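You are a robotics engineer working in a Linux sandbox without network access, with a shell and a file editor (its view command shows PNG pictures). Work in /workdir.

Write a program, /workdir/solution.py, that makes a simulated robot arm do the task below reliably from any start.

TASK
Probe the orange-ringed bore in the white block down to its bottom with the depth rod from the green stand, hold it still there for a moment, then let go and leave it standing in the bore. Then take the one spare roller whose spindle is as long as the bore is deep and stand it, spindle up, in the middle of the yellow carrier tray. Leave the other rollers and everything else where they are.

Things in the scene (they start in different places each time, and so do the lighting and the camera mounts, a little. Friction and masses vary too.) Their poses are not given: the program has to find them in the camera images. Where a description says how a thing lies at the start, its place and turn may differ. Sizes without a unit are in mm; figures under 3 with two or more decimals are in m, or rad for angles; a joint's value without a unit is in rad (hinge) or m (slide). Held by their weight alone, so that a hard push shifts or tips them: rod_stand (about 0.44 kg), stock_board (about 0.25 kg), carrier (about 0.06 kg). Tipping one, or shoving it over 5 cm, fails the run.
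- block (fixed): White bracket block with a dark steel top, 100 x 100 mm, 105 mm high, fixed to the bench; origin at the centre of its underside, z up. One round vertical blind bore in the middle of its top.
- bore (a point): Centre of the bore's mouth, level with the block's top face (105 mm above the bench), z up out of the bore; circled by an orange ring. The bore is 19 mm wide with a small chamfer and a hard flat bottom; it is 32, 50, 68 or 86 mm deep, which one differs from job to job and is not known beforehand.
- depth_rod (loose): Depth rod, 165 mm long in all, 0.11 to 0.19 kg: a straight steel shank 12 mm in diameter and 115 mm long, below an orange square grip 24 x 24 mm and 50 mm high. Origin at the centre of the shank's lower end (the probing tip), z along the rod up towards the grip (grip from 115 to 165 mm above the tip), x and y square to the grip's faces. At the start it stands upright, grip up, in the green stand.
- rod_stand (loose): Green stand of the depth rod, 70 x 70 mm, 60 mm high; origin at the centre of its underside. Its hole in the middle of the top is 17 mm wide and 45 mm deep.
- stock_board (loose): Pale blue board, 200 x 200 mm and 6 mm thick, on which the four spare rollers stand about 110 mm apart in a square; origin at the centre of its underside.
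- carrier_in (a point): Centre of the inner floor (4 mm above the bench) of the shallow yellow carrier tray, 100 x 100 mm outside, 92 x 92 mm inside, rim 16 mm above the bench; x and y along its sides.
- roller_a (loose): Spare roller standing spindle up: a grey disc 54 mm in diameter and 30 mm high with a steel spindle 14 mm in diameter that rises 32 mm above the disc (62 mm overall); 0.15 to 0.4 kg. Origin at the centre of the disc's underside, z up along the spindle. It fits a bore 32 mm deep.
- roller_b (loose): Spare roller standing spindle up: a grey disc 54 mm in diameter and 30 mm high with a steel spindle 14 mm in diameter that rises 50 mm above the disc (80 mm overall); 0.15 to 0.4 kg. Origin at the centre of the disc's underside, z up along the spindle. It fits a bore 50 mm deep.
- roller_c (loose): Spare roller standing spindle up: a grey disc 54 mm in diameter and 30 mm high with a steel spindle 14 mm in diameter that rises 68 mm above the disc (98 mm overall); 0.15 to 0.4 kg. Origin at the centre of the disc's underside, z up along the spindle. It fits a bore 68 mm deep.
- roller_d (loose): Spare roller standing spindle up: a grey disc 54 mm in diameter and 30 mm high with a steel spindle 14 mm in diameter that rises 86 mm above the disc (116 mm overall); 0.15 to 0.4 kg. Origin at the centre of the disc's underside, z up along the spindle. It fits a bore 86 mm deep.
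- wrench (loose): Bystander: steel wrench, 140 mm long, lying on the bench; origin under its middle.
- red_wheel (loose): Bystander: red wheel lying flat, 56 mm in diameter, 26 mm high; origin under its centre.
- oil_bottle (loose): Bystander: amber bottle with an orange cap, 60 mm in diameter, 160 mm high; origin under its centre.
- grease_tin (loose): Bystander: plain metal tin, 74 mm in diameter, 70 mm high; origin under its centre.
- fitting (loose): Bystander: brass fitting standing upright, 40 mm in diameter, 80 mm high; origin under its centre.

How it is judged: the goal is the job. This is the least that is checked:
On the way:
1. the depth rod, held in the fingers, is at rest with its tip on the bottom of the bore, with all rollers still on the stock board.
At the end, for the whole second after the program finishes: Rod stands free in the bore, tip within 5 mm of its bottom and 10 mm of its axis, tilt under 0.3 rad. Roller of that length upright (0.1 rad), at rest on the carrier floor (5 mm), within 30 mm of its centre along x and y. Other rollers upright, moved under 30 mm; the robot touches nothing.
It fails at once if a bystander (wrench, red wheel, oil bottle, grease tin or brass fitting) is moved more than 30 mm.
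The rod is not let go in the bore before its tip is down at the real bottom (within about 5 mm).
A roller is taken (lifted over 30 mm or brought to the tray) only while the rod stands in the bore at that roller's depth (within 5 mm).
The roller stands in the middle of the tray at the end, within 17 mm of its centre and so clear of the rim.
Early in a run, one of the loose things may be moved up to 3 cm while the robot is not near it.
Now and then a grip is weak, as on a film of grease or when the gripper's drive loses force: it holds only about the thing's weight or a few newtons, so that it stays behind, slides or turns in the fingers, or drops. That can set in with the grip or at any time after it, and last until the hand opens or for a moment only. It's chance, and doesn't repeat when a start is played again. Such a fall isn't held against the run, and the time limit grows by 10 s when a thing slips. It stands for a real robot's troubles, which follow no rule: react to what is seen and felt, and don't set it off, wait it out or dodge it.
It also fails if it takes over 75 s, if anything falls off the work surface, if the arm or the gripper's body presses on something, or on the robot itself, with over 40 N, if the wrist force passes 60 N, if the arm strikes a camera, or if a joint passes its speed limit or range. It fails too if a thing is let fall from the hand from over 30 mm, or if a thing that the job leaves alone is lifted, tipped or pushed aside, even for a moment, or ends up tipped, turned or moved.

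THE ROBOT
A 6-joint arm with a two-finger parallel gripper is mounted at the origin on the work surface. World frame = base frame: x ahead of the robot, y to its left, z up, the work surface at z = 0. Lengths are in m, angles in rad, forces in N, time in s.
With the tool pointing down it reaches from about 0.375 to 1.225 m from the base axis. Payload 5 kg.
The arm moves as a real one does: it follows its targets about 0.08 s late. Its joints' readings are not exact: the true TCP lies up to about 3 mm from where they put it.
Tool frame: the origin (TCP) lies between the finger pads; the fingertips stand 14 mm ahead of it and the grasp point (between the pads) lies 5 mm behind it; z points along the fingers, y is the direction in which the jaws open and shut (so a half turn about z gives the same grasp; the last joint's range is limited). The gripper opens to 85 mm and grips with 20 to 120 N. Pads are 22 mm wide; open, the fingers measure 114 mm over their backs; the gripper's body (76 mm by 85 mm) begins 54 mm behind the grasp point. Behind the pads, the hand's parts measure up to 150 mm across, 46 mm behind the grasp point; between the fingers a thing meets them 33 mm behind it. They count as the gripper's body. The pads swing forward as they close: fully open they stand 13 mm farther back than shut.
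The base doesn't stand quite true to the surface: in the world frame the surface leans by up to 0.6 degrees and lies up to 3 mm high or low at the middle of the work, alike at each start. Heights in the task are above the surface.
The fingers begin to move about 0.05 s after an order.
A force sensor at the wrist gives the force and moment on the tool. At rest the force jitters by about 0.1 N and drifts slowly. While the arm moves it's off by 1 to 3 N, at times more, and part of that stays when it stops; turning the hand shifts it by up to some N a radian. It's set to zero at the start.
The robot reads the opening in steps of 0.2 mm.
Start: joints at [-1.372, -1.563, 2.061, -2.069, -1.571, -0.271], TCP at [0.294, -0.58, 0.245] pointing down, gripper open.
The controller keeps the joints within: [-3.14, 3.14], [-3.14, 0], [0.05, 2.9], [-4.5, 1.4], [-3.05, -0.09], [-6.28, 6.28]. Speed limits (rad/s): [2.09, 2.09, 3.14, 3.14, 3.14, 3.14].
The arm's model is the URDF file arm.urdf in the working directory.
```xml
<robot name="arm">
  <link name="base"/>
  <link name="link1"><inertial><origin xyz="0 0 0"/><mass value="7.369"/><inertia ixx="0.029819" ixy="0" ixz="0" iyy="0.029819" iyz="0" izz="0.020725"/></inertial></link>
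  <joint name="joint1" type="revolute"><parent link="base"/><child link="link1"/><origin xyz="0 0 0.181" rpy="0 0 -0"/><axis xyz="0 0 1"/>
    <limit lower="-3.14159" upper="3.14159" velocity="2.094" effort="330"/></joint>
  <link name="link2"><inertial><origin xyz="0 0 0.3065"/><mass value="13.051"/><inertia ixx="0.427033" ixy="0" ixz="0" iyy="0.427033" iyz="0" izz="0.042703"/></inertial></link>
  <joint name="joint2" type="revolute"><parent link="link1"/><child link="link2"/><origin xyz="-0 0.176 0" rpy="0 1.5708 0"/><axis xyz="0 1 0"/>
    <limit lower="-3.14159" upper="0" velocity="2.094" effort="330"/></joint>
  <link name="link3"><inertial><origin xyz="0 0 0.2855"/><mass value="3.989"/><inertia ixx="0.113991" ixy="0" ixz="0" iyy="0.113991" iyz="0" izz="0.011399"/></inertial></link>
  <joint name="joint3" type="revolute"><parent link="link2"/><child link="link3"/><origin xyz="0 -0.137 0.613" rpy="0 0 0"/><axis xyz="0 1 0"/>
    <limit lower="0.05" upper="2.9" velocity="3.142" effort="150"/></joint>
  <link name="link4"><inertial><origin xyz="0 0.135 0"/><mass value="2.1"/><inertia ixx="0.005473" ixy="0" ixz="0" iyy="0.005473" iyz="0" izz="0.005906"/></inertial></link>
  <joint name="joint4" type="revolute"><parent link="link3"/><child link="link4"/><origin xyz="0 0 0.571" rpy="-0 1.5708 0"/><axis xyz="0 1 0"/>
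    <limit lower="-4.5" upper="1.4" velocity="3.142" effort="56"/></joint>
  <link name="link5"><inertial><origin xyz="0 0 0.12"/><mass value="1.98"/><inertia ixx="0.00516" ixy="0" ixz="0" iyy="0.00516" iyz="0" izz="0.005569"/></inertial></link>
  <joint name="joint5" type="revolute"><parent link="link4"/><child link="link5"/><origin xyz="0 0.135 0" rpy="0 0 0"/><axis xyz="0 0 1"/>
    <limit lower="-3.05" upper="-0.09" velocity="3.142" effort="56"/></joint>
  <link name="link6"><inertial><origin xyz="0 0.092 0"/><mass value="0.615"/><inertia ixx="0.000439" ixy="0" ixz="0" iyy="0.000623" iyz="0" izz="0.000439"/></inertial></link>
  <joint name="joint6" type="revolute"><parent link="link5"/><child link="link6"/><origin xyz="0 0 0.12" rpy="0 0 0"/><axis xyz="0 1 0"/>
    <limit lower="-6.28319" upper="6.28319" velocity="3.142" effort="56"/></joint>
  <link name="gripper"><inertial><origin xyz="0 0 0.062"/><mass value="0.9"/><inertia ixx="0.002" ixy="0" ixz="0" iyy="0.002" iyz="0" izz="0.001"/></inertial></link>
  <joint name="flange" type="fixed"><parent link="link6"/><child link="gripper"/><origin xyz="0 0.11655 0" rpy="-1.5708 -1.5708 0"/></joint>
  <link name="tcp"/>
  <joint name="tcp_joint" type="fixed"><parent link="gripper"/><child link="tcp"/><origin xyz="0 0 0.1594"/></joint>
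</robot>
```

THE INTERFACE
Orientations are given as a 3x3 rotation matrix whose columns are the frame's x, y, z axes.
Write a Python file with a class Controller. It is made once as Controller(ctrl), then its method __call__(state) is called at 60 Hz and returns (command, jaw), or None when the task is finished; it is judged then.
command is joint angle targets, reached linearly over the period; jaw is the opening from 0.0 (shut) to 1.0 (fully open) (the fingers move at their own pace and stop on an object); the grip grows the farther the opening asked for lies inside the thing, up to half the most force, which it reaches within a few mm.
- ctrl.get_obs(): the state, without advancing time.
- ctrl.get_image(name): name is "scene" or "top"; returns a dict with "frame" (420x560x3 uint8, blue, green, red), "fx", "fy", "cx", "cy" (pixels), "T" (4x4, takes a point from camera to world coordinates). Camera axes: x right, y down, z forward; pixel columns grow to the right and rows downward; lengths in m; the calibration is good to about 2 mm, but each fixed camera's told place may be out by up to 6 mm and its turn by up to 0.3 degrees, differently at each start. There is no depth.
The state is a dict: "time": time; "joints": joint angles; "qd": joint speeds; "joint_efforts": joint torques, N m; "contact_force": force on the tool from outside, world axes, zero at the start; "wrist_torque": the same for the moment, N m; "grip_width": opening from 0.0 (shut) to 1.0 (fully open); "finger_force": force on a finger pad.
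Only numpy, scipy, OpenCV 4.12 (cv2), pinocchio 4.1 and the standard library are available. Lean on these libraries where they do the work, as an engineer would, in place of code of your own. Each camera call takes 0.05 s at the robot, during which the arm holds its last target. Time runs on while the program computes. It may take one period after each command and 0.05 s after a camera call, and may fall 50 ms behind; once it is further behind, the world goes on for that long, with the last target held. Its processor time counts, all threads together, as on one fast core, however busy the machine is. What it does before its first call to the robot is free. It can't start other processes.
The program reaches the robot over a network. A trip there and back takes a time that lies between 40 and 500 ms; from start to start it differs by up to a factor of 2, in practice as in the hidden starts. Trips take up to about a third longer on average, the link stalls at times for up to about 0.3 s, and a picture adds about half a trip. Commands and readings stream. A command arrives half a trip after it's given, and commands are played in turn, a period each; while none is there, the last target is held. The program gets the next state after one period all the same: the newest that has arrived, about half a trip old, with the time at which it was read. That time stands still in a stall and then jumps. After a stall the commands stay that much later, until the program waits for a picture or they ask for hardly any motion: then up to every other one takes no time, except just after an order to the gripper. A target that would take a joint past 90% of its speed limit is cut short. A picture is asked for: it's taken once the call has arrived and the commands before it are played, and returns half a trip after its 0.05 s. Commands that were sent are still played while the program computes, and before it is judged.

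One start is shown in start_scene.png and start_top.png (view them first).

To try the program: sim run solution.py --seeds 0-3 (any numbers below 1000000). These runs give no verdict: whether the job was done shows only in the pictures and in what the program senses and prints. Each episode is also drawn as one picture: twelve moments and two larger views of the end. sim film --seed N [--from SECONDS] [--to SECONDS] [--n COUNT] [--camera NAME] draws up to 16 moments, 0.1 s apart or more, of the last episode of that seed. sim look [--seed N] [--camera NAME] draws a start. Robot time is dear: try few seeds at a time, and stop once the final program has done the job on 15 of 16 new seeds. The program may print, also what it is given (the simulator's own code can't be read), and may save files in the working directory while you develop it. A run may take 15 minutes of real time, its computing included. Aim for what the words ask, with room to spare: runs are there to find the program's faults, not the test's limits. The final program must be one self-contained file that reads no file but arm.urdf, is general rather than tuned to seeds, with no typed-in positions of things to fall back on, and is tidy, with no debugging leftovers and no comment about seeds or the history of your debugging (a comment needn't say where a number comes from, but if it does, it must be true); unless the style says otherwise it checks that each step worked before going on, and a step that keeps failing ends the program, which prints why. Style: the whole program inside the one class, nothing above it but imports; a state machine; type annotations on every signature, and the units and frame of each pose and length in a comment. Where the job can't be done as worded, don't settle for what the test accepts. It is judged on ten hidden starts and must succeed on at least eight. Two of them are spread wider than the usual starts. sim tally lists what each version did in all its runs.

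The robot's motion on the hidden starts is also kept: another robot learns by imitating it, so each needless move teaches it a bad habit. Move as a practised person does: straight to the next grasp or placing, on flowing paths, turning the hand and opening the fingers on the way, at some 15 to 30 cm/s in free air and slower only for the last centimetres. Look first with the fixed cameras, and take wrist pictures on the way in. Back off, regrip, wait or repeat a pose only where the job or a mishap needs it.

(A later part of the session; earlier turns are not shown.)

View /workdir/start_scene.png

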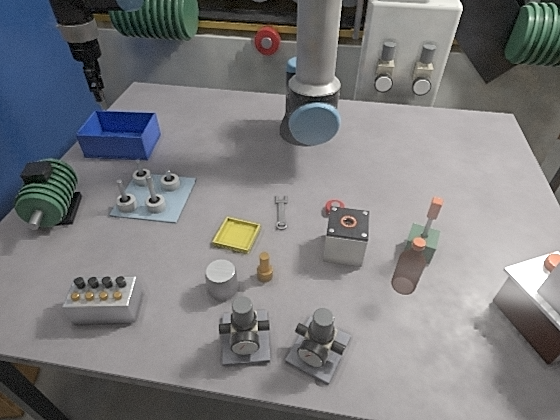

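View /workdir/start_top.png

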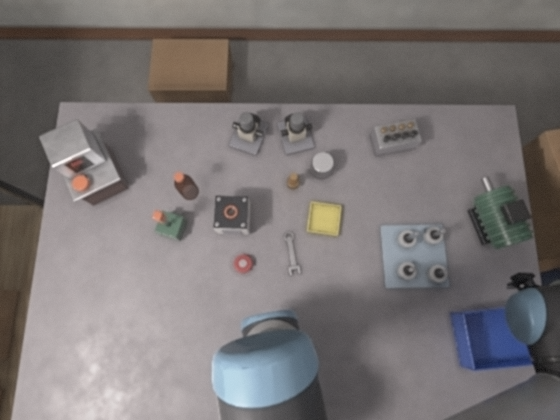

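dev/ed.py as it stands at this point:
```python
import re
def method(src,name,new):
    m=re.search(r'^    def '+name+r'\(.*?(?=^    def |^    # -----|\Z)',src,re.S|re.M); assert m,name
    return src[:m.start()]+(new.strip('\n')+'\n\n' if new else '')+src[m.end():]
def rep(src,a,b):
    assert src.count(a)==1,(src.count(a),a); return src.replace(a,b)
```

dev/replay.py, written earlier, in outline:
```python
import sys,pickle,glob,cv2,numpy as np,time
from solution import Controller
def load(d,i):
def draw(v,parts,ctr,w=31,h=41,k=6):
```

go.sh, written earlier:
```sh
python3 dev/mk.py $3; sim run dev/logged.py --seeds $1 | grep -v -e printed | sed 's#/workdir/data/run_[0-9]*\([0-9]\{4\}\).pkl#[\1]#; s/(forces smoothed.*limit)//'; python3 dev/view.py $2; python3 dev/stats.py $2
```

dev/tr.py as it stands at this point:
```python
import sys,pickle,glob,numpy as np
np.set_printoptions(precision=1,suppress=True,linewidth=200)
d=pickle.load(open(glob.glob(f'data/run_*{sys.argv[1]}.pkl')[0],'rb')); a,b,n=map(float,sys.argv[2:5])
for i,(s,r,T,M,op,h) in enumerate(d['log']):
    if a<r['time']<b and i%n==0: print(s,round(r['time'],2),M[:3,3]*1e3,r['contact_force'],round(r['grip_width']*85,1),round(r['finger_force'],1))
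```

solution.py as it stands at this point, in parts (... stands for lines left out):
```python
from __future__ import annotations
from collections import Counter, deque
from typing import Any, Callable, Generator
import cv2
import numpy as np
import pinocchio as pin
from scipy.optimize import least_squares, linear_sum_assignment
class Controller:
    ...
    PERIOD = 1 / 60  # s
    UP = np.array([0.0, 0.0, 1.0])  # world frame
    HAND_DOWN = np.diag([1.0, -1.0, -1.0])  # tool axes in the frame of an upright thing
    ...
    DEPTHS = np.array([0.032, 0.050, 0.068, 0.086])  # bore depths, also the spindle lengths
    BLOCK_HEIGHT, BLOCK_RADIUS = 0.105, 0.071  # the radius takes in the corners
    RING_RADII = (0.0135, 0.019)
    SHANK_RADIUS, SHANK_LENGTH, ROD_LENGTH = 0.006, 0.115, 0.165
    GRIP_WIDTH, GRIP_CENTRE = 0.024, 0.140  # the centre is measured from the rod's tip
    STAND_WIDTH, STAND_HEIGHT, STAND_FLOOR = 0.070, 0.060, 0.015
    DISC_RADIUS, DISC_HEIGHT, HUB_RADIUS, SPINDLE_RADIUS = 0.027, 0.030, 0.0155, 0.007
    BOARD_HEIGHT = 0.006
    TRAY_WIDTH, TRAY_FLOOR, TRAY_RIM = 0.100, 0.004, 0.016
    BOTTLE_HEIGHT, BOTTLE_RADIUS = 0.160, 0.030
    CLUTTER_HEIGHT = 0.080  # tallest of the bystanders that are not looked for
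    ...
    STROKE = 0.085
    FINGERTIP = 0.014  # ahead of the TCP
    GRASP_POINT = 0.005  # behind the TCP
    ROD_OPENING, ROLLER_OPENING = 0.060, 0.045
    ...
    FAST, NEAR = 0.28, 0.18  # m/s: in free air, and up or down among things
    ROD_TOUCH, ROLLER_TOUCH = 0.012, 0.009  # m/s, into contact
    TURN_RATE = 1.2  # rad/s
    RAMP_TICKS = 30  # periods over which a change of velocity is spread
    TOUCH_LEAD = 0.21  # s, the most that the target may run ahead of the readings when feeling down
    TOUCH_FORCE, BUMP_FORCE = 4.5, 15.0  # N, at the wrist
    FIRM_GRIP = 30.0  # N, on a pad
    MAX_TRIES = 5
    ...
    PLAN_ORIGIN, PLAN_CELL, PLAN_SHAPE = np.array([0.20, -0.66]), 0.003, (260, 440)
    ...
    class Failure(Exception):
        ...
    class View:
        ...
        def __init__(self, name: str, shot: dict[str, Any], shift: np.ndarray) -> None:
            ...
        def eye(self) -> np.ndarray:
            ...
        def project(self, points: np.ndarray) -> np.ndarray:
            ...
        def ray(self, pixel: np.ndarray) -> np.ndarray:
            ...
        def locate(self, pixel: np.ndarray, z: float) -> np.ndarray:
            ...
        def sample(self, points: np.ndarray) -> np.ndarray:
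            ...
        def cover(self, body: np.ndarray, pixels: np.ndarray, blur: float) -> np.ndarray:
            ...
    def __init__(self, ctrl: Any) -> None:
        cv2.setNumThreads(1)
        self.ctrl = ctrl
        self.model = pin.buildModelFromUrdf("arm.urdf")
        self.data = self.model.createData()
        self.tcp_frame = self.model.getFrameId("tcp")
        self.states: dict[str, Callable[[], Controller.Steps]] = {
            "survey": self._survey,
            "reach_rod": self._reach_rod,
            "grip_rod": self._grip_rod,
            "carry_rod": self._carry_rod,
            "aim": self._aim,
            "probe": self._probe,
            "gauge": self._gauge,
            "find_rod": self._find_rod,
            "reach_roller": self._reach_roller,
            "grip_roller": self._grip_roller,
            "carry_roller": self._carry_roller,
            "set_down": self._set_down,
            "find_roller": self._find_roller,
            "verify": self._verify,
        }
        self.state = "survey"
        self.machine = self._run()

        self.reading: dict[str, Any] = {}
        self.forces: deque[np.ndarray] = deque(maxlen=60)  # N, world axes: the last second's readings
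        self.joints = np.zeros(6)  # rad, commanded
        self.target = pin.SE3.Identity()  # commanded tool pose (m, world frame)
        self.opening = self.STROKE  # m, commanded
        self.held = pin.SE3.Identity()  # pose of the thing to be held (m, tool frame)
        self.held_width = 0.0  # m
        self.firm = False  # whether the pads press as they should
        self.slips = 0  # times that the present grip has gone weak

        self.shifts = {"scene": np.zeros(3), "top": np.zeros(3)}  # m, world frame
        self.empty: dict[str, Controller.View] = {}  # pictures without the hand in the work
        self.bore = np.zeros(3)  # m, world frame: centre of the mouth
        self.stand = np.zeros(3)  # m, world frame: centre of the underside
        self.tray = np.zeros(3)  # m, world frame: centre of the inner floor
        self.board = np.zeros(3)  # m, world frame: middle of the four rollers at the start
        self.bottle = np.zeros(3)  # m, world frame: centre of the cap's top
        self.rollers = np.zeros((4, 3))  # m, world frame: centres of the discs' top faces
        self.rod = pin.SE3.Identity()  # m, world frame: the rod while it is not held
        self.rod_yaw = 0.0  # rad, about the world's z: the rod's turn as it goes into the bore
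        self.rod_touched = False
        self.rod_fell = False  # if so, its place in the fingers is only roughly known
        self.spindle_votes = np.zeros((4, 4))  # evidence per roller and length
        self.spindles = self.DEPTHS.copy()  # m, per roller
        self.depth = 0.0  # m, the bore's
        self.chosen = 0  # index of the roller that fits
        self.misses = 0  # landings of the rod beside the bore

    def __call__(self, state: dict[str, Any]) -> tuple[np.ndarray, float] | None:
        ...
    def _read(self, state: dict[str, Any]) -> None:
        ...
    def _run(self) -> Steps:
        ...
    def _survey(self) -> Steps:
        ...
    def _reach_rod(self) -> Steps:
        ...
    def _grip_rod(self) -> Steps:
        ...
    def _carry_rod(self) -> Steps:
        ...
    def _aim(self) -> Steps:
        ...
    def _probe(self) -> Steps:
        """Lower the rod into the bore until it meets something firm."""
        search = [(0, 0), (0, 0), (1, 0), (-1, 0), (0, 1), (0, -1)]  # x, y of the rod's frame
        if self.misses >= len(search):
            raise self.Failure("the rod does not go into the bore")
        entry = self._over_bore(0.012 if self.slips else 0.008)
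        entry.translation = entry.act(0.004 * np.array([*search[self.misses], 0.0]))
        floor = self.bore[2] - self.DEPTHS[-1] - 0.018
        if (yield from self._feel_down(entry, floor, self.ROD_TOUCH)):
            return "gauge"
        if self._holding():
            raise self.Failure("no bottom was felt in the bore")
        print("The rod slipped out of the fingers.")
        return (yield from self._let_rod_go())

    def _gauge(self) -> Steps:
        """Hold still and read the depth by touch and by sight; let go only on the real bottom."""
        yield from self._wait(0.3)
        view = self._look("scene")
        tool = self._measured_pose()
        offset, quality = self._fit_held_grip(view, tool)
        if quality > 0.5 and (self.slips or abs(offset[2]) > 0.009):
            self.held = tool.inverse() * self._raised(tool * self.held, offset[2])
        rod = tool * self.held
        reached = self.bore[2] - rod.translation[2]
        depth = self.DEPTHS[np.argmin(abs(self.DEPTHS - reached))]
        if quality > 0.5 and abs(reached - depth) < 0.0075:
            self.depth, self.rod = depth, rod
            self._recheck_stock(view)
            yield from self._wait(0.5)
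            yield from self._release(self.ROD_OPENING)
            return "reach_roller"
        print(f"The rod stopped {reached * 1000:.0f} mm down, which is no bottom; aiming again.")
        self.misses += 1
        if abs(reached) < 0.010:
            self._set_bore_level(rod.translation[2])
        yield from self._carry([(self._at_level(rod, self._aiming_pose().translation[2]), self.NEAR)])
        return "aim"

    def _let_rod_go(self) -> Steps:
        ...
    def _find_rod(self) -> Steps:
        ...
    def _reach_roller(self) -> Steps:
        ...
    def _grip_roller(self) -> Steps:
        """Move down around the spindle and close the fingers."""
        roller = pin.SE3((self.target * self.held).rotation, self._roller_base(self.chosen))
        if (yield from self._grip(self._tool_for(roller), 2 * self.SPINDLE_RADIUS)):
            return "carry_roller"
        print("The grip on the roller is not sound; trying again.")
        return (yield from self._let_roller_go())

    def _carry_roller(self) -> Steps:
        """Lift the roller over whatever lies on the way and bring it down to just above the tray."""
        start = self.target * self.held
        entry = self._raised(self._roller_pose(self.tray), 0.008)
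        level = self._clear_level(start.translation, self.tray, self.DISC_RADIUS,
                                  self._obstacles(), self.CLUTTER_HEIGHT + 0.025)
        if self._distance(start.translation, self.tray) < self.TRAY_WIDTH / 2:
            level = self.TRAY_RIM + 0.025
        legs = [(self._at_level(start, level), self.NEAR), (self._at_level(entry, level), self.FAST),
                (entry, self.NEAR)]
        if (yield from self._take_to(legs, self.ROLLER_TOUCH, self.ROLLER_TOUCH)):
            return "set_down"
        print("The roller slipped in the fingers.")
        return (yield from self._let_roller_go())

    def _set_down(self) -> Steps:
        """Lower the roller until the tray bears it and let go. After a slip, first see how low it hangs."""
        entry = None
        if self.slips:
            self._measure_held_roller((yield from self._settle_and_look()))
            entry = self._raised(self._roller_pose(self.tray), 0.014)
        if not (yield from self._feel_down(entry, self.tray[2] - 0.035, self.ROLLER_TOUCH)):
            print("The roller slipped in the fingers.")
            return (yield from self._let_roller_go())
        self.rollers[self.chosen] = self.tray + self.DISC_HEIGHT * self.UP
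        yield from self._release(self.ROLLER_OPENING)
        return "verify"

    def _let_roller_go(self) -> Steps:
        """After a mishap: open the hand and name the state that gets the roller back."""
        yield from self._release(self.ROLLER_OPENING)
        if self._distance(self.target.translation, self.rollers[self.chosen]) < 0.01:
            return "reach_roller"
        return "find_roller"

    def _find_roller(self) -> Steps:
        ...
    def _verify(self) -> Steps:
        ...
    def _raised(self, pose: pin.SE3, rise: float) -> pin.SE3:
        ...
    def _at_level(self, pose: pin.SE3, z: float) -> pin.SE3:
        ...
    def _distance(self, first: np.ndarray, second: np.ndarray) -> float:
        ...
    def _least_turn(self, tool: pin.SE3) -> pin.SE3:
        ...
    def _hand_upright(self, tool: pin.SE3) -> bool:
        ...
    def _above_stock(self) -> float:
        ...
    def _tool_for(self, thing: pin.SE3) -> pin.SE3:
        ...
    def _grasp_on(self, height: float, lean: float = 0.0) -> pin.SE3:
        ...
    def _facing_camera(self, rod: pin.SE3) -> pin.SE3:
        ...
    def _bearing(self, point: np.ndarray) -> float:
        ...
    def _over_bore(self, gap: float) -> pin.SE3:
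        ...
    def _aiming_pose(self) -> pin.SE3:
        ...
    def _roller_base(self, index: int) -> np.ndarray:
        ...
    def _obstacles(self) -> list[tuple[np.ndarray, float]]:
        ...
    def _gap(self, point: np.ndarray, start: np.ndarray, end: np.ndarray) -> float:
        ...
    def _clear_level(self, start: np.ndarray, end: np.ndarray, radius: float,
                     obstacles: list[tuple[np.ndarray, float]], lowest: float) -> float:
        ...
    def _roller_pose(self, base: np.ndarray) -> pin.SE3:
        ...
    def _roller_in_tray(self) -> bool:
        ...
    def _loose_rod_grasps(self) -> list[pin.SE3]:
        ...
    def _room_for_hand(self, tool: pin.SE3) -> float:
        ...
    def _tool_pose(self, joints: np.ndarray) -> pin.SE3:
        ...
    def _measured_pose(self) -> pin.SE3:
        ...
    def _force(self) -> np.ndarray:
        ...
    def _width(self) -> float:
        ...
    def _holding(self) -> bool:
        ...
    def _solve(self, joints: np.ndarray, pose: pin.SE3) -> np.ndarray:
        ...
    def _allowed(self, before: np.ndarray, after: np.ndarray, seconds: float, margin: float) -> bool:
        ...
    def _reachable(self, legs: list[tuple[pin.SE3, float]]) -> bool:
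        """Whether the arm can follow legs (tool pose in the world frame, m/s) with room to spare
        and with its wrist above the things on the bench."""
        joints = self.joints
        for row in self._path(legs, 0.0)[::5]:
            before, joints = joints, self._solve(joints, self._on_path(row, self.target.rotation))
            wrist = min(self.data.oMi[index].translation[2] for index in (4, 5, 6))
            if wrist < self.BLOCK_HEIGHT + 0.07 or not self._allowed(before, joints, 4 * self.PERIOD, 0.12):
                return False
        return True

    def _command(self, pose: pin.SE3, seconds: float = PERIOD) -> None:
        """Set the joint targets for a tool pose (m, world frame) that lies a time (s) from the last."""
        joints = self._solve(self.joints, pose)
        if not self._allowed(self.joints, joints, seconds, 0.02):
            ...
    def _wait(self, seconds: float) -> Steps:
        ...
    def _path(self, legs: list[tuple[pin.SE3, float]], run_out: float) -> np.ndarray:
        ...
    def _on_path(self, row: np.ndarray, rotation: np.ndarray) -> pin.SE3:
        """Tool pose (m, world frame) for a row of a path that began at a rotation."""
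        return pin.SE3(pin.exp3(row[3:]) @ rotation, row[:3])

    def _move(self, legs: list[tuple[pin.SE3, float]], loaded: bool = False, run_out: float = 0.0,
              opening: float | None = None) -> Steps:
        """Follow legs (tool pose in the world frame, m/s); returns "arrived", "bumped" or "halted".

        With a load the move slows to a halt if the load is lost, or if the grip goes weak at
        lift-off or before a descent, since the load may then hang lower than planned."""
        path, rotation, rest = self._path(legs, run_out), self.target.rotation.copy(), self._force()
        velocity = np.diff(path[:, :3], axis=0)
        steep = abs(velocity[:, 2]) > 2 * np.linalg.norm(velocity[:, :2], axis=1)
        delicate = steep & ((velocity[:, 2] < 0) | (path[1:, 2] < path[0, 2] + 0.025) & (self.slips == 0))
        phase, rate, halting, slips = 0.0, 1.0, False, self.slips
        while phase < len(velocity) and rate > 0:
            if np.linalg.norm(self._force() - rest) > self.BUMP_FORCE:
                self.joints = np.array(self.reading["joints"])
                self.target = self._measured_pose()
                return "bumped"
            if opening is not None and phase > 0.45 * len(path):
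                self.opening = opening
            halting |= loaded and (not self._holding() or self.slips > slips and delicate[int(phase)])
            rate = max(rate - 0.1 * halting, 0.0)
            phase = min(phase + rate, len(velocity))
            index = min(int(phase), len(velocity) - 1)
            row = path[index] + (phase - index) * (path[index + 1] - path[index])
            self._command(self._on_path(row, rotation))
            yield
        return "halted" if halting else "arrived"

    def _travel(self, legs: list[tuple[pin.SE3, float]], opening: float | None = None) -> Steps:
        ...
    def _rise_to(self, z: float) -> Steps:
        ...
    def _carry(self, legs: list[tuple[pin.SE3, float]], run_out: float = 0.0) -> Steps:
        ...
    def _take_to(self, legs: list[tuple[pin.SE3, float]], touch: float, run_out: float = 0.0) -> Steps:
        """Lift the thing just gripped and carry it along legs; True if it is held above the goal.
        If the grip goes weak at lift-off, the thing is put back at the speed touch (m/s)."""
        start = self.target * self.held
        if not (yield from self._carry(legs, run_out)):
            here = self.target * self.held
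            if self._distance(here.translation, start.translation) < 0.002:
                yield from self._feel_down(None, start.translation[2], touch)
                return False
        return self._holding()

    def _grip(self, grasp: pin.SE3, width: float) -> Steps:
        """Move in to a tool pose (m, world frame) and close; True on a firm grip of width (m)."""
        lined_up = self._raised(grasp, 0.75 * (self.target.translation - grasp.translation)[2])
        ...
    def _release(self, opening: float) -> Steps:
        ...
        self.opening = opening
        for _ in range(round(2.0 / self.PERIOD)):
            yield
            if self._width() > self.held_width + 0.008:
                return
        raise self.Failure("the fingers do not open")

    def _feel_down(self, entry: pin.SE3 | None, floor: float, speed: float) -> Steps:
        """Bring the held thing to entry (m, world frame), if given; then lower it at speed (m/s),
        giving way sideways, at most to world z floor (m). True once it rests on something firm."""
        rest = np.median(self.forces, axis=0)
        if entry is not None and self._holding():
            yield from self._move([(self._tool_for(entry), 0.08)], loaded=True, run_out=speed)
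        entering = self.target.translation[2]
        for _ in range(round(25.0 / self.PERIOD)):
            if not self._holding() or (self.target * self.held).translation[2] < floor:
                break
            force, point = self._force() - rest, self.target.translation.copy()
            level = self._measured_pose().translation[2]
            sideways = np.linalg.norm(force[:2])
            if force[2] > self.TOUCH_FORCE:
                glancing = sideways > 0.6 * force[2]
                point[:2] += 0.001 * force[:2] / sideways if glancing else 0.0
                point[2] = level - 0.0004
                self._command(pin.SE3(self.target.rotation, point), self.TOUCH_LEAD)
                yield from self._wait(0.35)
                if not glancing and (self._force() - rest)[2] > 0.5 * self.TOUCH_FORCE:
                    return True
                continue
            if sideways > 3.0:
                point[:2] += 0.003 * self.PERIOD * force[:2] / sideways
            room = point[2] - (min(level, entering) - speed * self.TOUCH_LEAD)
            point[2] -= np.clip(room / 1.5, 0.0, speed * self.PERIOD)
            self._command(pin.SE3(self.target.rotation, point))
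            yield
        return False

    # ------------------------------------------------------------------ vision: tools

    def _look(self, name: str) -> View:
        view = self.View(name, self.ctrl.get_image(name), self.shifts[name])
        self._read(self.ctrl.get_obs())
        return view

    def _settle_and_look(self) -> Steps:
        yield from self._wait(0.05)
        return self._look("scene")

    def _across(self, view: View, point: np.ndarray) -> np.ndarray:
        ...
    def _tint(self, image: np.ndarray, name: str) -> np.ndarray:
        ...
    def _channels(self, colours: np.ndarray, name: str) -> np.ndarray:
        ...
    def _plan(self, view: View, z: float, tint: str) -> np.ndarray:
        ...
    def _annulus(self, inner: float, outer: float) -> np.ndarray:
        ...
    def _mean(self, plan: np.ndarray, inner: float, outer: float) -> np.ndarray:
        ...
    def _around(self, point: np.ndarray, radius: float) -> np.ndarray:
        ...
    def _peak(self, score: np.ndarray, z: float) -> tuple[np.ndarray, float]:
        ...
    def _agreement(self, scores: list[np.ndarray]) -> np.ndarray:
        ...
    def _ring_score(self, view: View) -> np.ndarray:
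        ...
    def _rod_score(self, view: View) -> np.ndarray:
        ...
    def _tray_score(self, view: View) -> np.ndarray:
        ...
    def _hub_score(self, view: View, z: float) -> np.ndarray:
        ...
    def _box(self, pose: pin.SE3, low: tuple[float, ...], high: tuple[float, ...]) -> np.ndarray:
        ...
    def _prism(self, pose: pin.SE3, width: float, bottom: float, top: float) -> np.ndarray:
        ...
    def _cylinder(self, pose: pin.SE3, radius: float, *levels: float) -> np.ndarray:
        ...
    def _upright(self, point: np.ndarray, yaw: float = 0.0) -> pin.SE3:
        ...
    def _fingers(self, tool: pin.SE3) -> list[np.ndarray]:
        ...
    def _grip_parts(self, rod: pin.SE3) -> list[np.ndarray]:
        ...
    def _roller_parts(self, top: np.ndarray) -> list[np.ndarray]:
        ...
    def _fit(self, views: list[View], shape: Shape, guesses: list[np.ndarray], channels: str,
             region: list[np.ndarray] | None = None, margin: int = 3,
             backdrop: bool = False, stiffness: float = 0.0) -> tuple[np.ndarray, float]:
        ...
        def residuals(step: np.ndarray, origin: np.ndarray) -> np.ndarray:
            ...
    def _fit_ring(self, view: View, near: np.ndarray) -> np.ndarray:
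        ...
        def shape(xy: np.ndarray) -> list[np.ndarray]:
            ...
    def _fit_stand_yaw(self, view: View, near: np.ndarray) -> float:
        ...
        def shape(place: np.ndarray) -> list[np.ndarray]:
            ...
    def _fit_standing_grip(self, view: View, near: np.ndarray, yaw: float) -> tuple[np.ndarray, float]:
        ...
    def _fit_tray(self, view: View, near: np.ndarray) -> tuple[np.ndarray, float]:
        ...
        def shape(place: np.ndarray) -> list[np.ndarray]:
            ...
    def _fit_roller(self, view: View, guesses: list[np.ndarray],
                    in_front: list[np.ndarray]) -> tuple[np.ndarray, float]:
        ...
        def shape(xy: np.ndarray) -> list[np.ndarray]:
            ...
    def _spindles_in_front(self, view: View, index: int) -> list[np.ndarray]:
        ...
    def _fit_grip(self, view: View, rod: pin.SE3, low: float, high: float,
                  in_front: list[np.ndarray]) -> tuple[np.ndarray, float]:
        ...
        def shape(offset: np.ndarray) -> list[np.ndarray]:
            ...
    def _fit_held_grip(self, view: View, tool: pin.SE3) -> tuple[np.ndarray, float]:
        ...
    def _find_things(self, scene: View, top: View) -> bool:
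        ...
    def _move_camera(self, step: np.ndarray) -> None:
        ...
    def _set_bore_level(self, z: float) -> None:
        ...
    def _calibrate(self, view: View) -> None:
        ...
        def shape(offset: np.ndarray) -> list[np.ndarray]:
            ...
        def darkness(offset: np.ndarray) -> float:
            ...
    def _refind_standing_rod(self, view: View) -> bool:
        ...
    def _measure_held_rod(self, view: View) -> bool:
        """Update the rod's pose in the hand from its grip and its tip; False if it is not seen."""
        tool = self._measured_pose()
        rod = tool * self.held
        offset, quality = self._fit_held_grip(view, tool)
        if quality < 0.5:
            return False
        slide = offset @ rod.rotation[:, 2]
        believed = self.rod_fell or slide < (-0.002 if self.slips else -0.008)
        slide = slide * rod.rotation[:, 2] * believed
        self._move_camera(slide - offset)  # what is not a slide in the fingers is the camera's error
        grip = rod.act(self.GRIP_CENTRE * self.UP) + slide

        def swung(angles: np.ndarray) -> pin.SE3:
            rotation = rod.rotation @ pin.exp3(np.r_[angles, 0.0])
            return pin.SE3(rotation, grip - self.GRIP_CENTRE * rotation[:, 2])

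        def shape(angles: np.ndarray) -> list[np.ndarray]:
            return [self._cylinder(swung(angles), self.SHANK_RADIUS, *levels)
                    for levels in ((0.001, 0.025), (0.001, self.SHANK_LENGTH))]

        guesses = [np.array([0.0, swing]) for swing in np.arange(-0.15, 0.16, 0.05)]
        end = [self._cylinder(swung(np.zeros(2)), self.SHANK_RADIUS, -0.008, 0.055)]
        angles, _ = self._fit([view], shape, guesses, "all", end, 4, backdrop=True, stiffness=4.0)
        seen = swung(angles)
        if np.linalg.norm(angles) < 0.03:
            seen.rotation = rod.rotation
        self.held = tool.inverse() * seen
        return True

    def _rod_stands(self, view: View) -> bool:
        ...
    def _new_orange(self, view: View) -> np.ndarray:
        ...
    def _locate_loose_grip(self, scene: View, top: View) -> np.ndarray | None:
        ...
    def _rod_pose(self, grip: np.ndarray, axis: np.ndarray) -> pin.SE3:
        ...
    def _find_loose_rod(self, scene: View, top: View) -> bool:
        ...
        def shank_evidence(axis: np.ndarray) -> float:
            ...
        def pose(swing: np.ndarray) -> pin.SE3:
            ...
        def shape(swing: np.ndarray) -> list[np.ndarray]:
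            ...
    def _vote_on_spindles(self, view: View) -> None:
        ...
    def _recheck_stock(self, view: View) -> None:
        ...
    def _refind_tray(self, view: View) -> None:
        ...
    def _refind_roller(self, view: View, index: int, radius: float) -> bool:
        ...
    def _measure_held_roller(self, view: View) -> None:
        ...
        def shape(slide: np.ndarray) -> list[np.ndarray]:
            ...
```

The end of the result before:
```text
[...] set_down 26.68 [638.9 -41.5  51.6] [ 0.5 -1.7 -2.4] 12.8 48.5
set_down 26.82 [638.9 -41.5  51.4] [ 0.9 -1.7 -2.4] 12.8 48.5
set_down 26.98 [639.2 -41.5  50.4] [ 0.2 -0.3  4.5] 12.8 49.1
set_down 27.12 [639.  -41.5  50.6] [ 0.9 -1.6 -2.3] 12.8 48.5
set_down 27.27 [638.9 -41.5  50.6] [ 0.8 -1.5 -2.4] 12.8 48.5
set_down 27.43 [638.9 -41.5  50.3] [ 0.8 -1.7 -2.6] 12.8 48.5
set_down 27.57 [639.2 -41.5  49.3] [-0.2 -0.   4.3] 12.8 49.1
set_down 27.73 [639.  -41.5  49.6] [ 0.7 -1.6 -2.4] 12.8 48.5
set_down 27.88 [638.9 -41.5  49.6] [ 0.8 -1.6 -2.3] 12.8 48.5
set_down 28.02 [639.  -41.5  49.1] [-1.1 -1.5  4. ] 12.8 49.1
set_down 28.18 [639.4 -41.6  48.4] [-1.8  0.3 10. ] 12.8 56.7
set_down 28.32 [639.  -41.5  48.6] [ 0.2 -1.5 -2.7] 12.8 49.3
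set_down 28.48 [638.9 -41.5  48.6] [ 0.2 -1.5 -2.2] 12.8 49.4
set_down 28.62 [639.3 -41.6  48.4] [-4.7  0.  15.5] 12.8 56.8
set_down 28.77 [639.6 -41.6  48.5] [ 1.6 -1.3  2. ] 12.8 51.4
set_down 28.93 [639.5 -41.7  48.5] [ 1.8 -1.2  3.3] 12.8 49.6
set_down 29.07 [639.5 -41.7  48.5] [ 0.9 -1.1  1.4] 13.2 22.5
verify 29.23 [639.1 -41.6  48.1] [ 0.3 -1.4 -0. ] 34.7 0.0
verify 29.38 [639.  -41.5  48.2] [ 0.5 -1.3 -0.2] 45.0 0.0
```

```bash
cd /workdir; cat > dev/e13.py <<'E'
from ed import *
s=open('solution.py').read()
s=method(s,'_feel_down','''
    def _feel_down(self, entry: pin.SE3 | None, floor: float, speed: float) -> Steps:
        """Bring the held thing down to entry (m, world frame), if given; then lower it at speed
        (m/s), giving way sideways, at most to world z floor (m). True once it has met something:
        either the push lasts, or it comes twice in a row as the thing slides up a weak grip."""
        rest = np.median(self.forces, axis=0)
        if entry is not None and self._holding():
            tool = self._tool_for(entry)
            tool = self._at_level(tool, min(tool.translation[2], self.target.translation[2]))
            yield from self._move([(tool, 0.08)], loaded=True, run_out=speed)
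        entering, last_touch = self.target.translation[2], np.inf  # m, world z of the TCP
        for _ in range(round(25.0 / self.PERIOD)):
            if not self._holding() or (self.target * self.held).translation[2] < floor:
                break
            force, point = self._force() - rest, self.target.translation.copy()
            level = self._measured_pose().translation[2]
            sideways = np.linalg.norm(force[:2])
            if force[2] > self.TOUCH_FORCE:
                glancing = sideways > max(0.6 * force[2], 3.0)
                point[:2] += 0.001 * force[:2] / sideways if glancing else 0.0
                point[2] = level - 0.0004
                self._command(pin.SE3(self.target.rotation, point), self.TOUCH_LEAD)
                yield from self._wait(0.35)
                lasting = (self._force() - rest)[2] > 0.5 * self.TOUCH_FORCE
                if not glancing and (lasting or last_touch - level < 0.0025):
                    return True
                last_touch = np.inf if glancing else level
                continue
            if sideways > 3.0:
                point[:2] += 0.003 * self.PERIOD * force[:2] / sideways
            pace = speed / 2 if force[2] > 0.45 * self.TOUCH_FORCE else speed
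            room = point[2] - (min(level, entering) - pace * self.TOUCH_LEAD)
            point[2] -= np.clip(room / 1.5, 0.0, pace * self.PERIOD)
            self._command(pin.SE3(self.target.rotation, point))
            yield
        return False
''')
s=method(s,'_set_down','''
    def _set_down(self) -> Steps:
        """Lower the roller until the tray bears it and let go. If it has slid but is held firmly
        again, first see how low it hangs."""
        entry = None
        if self.slips and self.firm:
            self._measure_held_roller((yield from self._settle_and_look()))
            entry = self._raised(self._roller_pose(self.tray), 0.014)
        yield from self._feel_down(entry, self.tray[2] - 0.008, self.ROLLER_TOUCH)
        if not self._holding():
            print("The roller slipped out of the fingers.")
            return (yield from self._let_roller_go())
        self.rollers[self.chosen] = self.tray + self.DISC_HEIGHT * self.UP
        yield from self._release(self.ROLLER_OPENING)
        return "verify"
''')
s=rep(s,'self._roller_pose(self.tray), 0.008)','self._roller_pose(self.tray), 0.011)')
s=rep(s,'''        if quality > 0.5 and (self.slips or abs(offset[2]) > 0.009):
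            self.held = tool.inverse() * self._raised(tool * self.held, offset[2])
''','''        felt = self.bore[2] - (tool * self.held).translation[2]
        unmoved = abs(np.r_[0.0, self.DEPTHS] - felt).min() < 0.0035 and abs(offset[2]) < 0.008
        if quality > 0.5 and not unmoved:
            self.held = tool.inverse() * self._raised(tool * self.held, offset[2])
''')
s=rep(s,'''            self._set_bore_level(rod.translation[2])
''','''            self._set_bore_level(rod.translation[2])
            if not self.firm:  # the rod stands on the block, so the grip can be renewed
                yield from self._release(self.held_width + 0.012)
                yield from self._close(self.GRIP_WIDTH)
''')
s=rep(s,'''            return False
        self.opening, self.held_width = 0.0, width
''','''            return False
        return (yield from self._close(width))

    def _close(self, width: float) -> Steps:
        """Close the fingers; True on a firm grip of about width (m)."""
        self.opening, self.held_width = 0.0, width
''')
s=rep(s,'-0.002 if self.slips else -0.008','-0.002 if self.slips else -0.005')
s=rep(s,'''        With a load the move slows to a halt if the load is lost, or if the grip goes weak at
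        lift-off or before a descent, since the load may then hang lower than planned."""''','''        With a load the move slows to a halt if the load is lost, if the grip goes weak at lift-off,
        or if it is about to descend with a load that has slid and is held firmly again."""''')
s=rep(s,'''        delicate = steep & ((velocity[:, 2] < 0) | (path[1:, 2] < path[0, 2] + 0.025) & (self.slips == 0))
''','''        descent = steep & (velocity[:, 2] < 0)
        lift_off = steep & ~descent & (path[1:, 2] < path[0, 2] + 0.025)
''')
s=rep(s,'''            halting |= loaded and (not self._holding() or self.slips > slips and delicate[int(phase)])
''','''            unsafe = self.slips > slips and (lift_off[int(phase)] or descent[int(phase)] and self.firm)
            halting |= loaded and (unsafe or not self._holding())
''')
s=rep(s,'''            if self._distance(here.translation, start.translation) < 0.002:
''','''            if self._distance(here.translation, start.translation) < 0.002 and not self.rod_fell_placeholder:
''').replace(' and not self.rod_fell_placeholder','')
open('solution.py','w').write(s)
E
python3 dev/e13.py
cat > dev/moved.py <<'E'
import sys,pickle,glob,numpy as np
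for f in sorted(glob.glob('data/run_*'))[-int(sys.argv[1]):]:
    d=pickle.load(open(f,'rb')); V={s['state']:pickle.loads(s['vars']) for s in d['shots']}
    if 'verify' not in V: continue
    a,b=V['reach_rod'],V['reach_roller']; e=V['verify']
    print(f[-8:-4],'stand %.0f tray %.0f %.0f rollers %.0f'%tuple(1e3*x for x in(np.linalg.norm((b['stand']-b['bore'])-(a['stand']-a['bore'])),np.linalg.norm((b['tray']-b['bore'])-(a['tray']-a['bore'])),np.linalg.norm((e['tray']-e['bore'])-(b['tray']-b['bore'])),np.linalg.norm((b['rollers']-b['bore'])-(a['rollers']-a['bore']),axis=1).max())),'same order',(a['spindles']==b['spindles']).all(),end=' | ')
E
python3 dev/moved.py 40
cat > dev/inj_bore.txt <<'E'
        if r is not None and s.state=='probe' and not getattr(s,'d1',0):
            if (s.target*s.held).translation[2]<s.bore[2]+0.003: s.d1=1; s.c1=14
        if r is not None and getattr(s,'c1',0)>0: s.c1-=1; r=(r[0],0.36)
        if r is not None and s.state=='carry_roller' and not getattr(s,'dropped',0):
            p=s.target.translation
            if s._distance(p,s.tray)<0.03: s.dropped=1; s.cnt=10
        if r is not None and getattr(s,'cnt',0)>0: s.cnt-=1; r=(r[0],0.25)
        return r
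E
echo; bash dev/go.sh 33,36 2 dev/inj_bore.txt; cp pics/t.png pics/a.png;  bash dev/go.sh 20 1 dev/inj_rod.txt
```

View /workdir/pics/a.png

```text
8972 stand 2 tray 16 0 rollers 1 same order True | 4343 stand 2 tray 17 1 rollers 2 same order True | 9059 stand 1 tray 18 0 rollers 2 same order True | 0553 stand 1 tray 29 4 rollers 3 same order True | 7047 stand 0 tray 28 5 rollers 1 same order True | 1941 stand 1 tray 20 1 rollers 4 same order True | 6495 stand 8 tray 24 0 rollers 9 same order True | 2563 stand 1 tray 27 1 rollers 4 same order True | 1563 stand 0 tray 18 0 rollers 2 same order True | 4219 stand 0 tray 17 0 rollers 2 same order True | 9869 stand 0 tray 19 1 rollers 1 same order True | 3906 stand 1 tray 15 1 rollers 1 same order True | 1478 stand 1 tray 20 1 rollers 0 same order False | 4226 stand 1 tray 22 1 rollers 2 same order True | 7422 stand 1 tray 2 1 rollers 2 same order True | 7875 stand 1 tray 21 0 rollers 2 same order True | 4318 stand 1 tray 7 1 rollers 2 same order True | 7970 stand 1 tray 23 0 rollers 1 same order True | 5204 stand 1 tray 28 2 rollers 3 same order True | 
seed 33: ran (51.1 s, 0.53 s of it while the program computed)
  peaks : {'wrist_N': 17.15, 'joint_speed': 0.38}
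    The rod slipped out of the fingers.
    The roller slipped in the fingers.
    The grip on the roller is not sound; trying again.
    The grip on the roller is not sound; trying again.
    The grip on the roller is not sound; trying again.
    Stopped in state 'reach_roller': the step keeps failing
    survey@0.0 reach_rod@0.3 grip_rod@4.7 carry_rod@6.0 aim@8.0 probe@8.3 find_rod@10.2 grip_rod@15.2 carry_rod@16.5 aim@17.6 probe@18.7 gauge@26.0 reach_roller@27.2 grip_roller@30.6 carry_roller@31.9 find_roller@34.9 reach_roller@36.2 find_roller@37.3 reach_roller@37.8 grip_roller@39.0 reach_roller@41.9 grip_roller@43.0 reach_roller@45.8 grip_roller@46.9 reach_roller@49.7 
    [2786]
seed 36: ran (33.17 s, 0.58 s of it while the program computed)
  peaks : {'wrist_N': 12.64, 'joint_speed': 0.36}
    The roller slipped in the fingers.
    The grip on the roller is not sound; trying again.
    The grip on the roller is not sound; trying again.
    The roller is not to be seen standing.
    The roller is not to be seen standing.
    The roller is not to be seen standing.
    The roller is not to be seen standing.
    Stopped in state 'find_roller': the step keeps failing
    survey@0.0 reach_rod@0.3 grip_rod@4.6 carry_rod@5.8 aim@8.2 probe@8.4 gauge@9.9 reach_roller@11.2 grip_roller@14.1 carry_roller@15.5 find_roller@18.4 reach_roller@19.5 grip_roller@20.7 reach_roller@23.7 grip_roller@25.1 reach_roller@28.0 find_roller@29.4 
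    [6167]
seed 33 drawn, picture: /workdir/pics/film_31_33.png
seed 36 drawn, picture: /workdir/pics/film_31_36.png
2 run
6167 grip_rod F[-0.8  0.5  2. ] w23.1 grip_roller F[-0.2 -0.2  0.4] w21.9 | side [-0.3  0.4] peak 15 stand [465.8 327.5] tip [474.3  62.6 105.6] end [-187.7 -108.8]
2786 grip_rod F[-1.5  3.1  2.4] w23.1 grip_roller F[ 0.4 -0.2 -0.1] w21.9 | side [ 0. -0.] peak 20 stand [425.7 381.9] tip [557.7 228.7  34.4] end [-152.5  150.5]
seed 20: ran (12.19 s, 0.23 s of it while the program computed)
  peaks : {'wrist_N': 2.6, 'joint_speed': 0.31}
    The rod slipped in the fingers.
    Stopped in state 'find_rod': the fallen rod lies where the hand cannot get at it
    survey@0.0 reach_rod@0.3 grip_rod@4.7 carry_rod@6.0 find_rod@8.2 
    [3918]
seed 20 drawn, picture: /workdir/pics/film_32_20.png
1 run
3918 grip_rod F[0.2 0.5 1.7] w23.1 end [-108.  -180.2]
```

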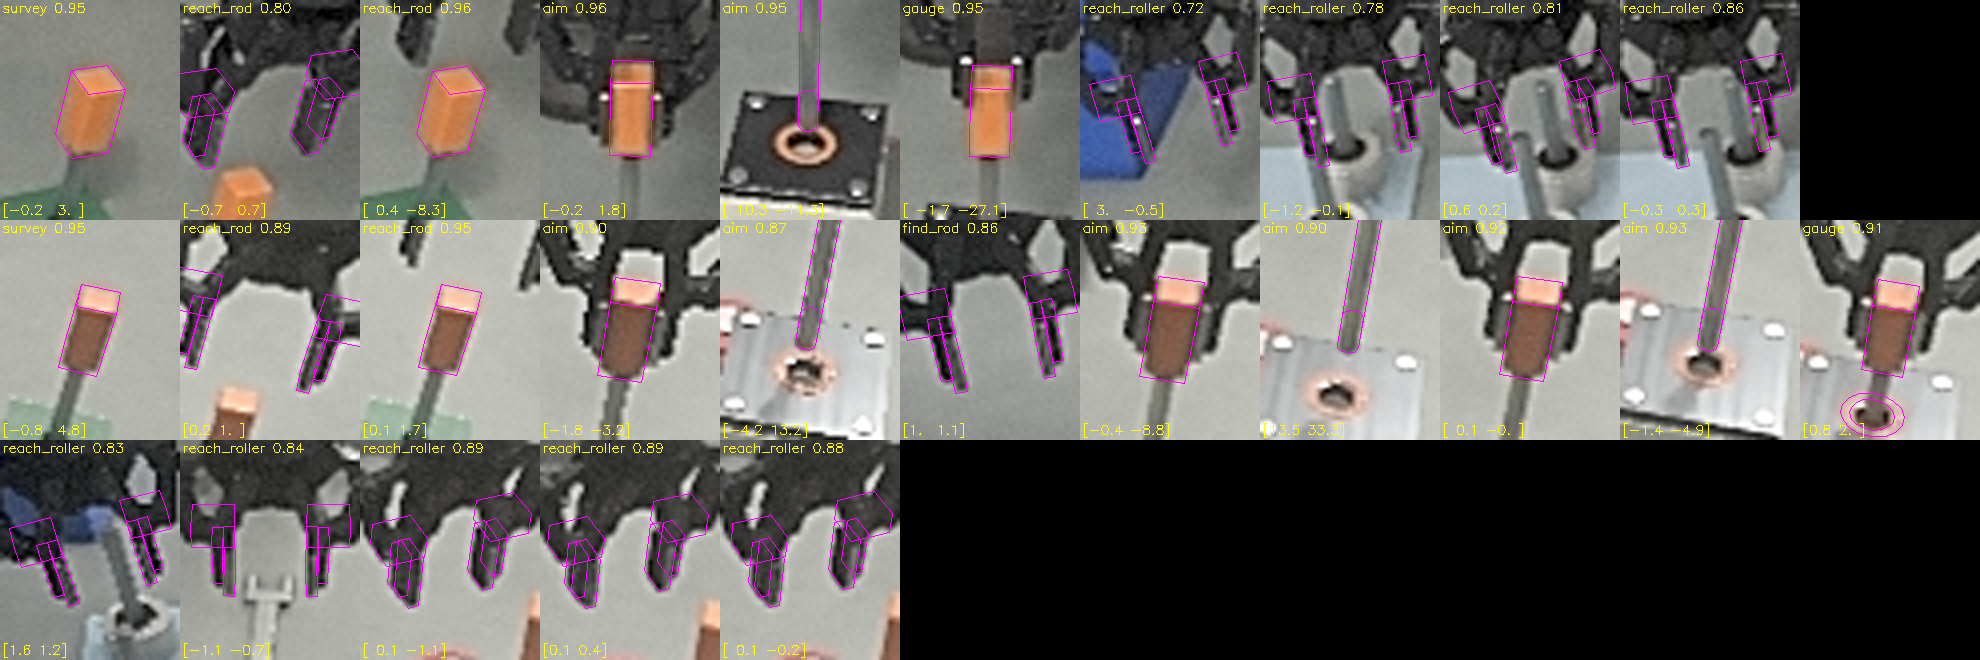

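```bash
cd /workdir; cat > dev/t12.py <<'E'
import sys; sys.path.insert(0,'dev')
from replay import *
import itertools
np.set_printoptions(precision=2)
rows=[]
d=pickle.load(open(glob.glob('data/run_*1478.pkl')[0],'rb')); row=[]
for i,sh in enumerate(d['shots']):
    if sh['name']!='scene' or sh['state']=='verify': continue
    c,v=load(d,max(i,2)); v=c.View('scene',sh['shot'],c.shifts['scene']); r=[c._refind_roller(v,k,.04) for k in range(4)]; c._vote_on_spindles(v)
    sc=sorted(sum(c.spindle_votes[k,p[k]] for k in range(4)) for p in itertools.permutations(range(4))); print(sh['state'],r,c.spindles*1e3,sc[-1]-sc[-2])
    row.append(draw(v,[c._cylinder(c._upright(t),.007,l) for t,l in zip(c.rollers,c.spindles)]+[c._cylinder(c._upright(t),.027,0.) for t in c.rollers],c.rollers.mean(0)+[0,0,.03],75,81,5))
rows.append(np.hstack(row)); row=[]
for k in('2786','6167'):
    d=pickle.load(open(glob.glob(f'data/run_*{k}.pkl')[0],'rb')); i=[s['state'] for s in d['shots']].index('find_roller'); c,v=load(d,i)
    row.append(draw(v,[],c.tray+[0,0,.03],187,81,5)); 
r=np.hstack(row); rows.append(np.pad(r,((0,0),(0,rows[0].shape[1]-r.shape[1]),(0,0))))
cv2.imwrite('pics/t.png',np.vstack(rows))
E
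python3 dev/t12.py
```

View /workdir/pics/t.png

```text
survey [True, True, True, True] [32. 68. 86. 50.] 0.4941313862800598
reach_rod [True, True, True, True] [32. 86. 68. 50.] 4.128734588623047
aim [True, True, True, True] [32. 86. 68. 50.] 2.851689577102661
gauge [True, True, True, True] [32. 86. 68. 50.] 2.5699146389961243
reach_roller [True, True, True, True] [32. 50. 68. 86.] 0.03195911645889282
```

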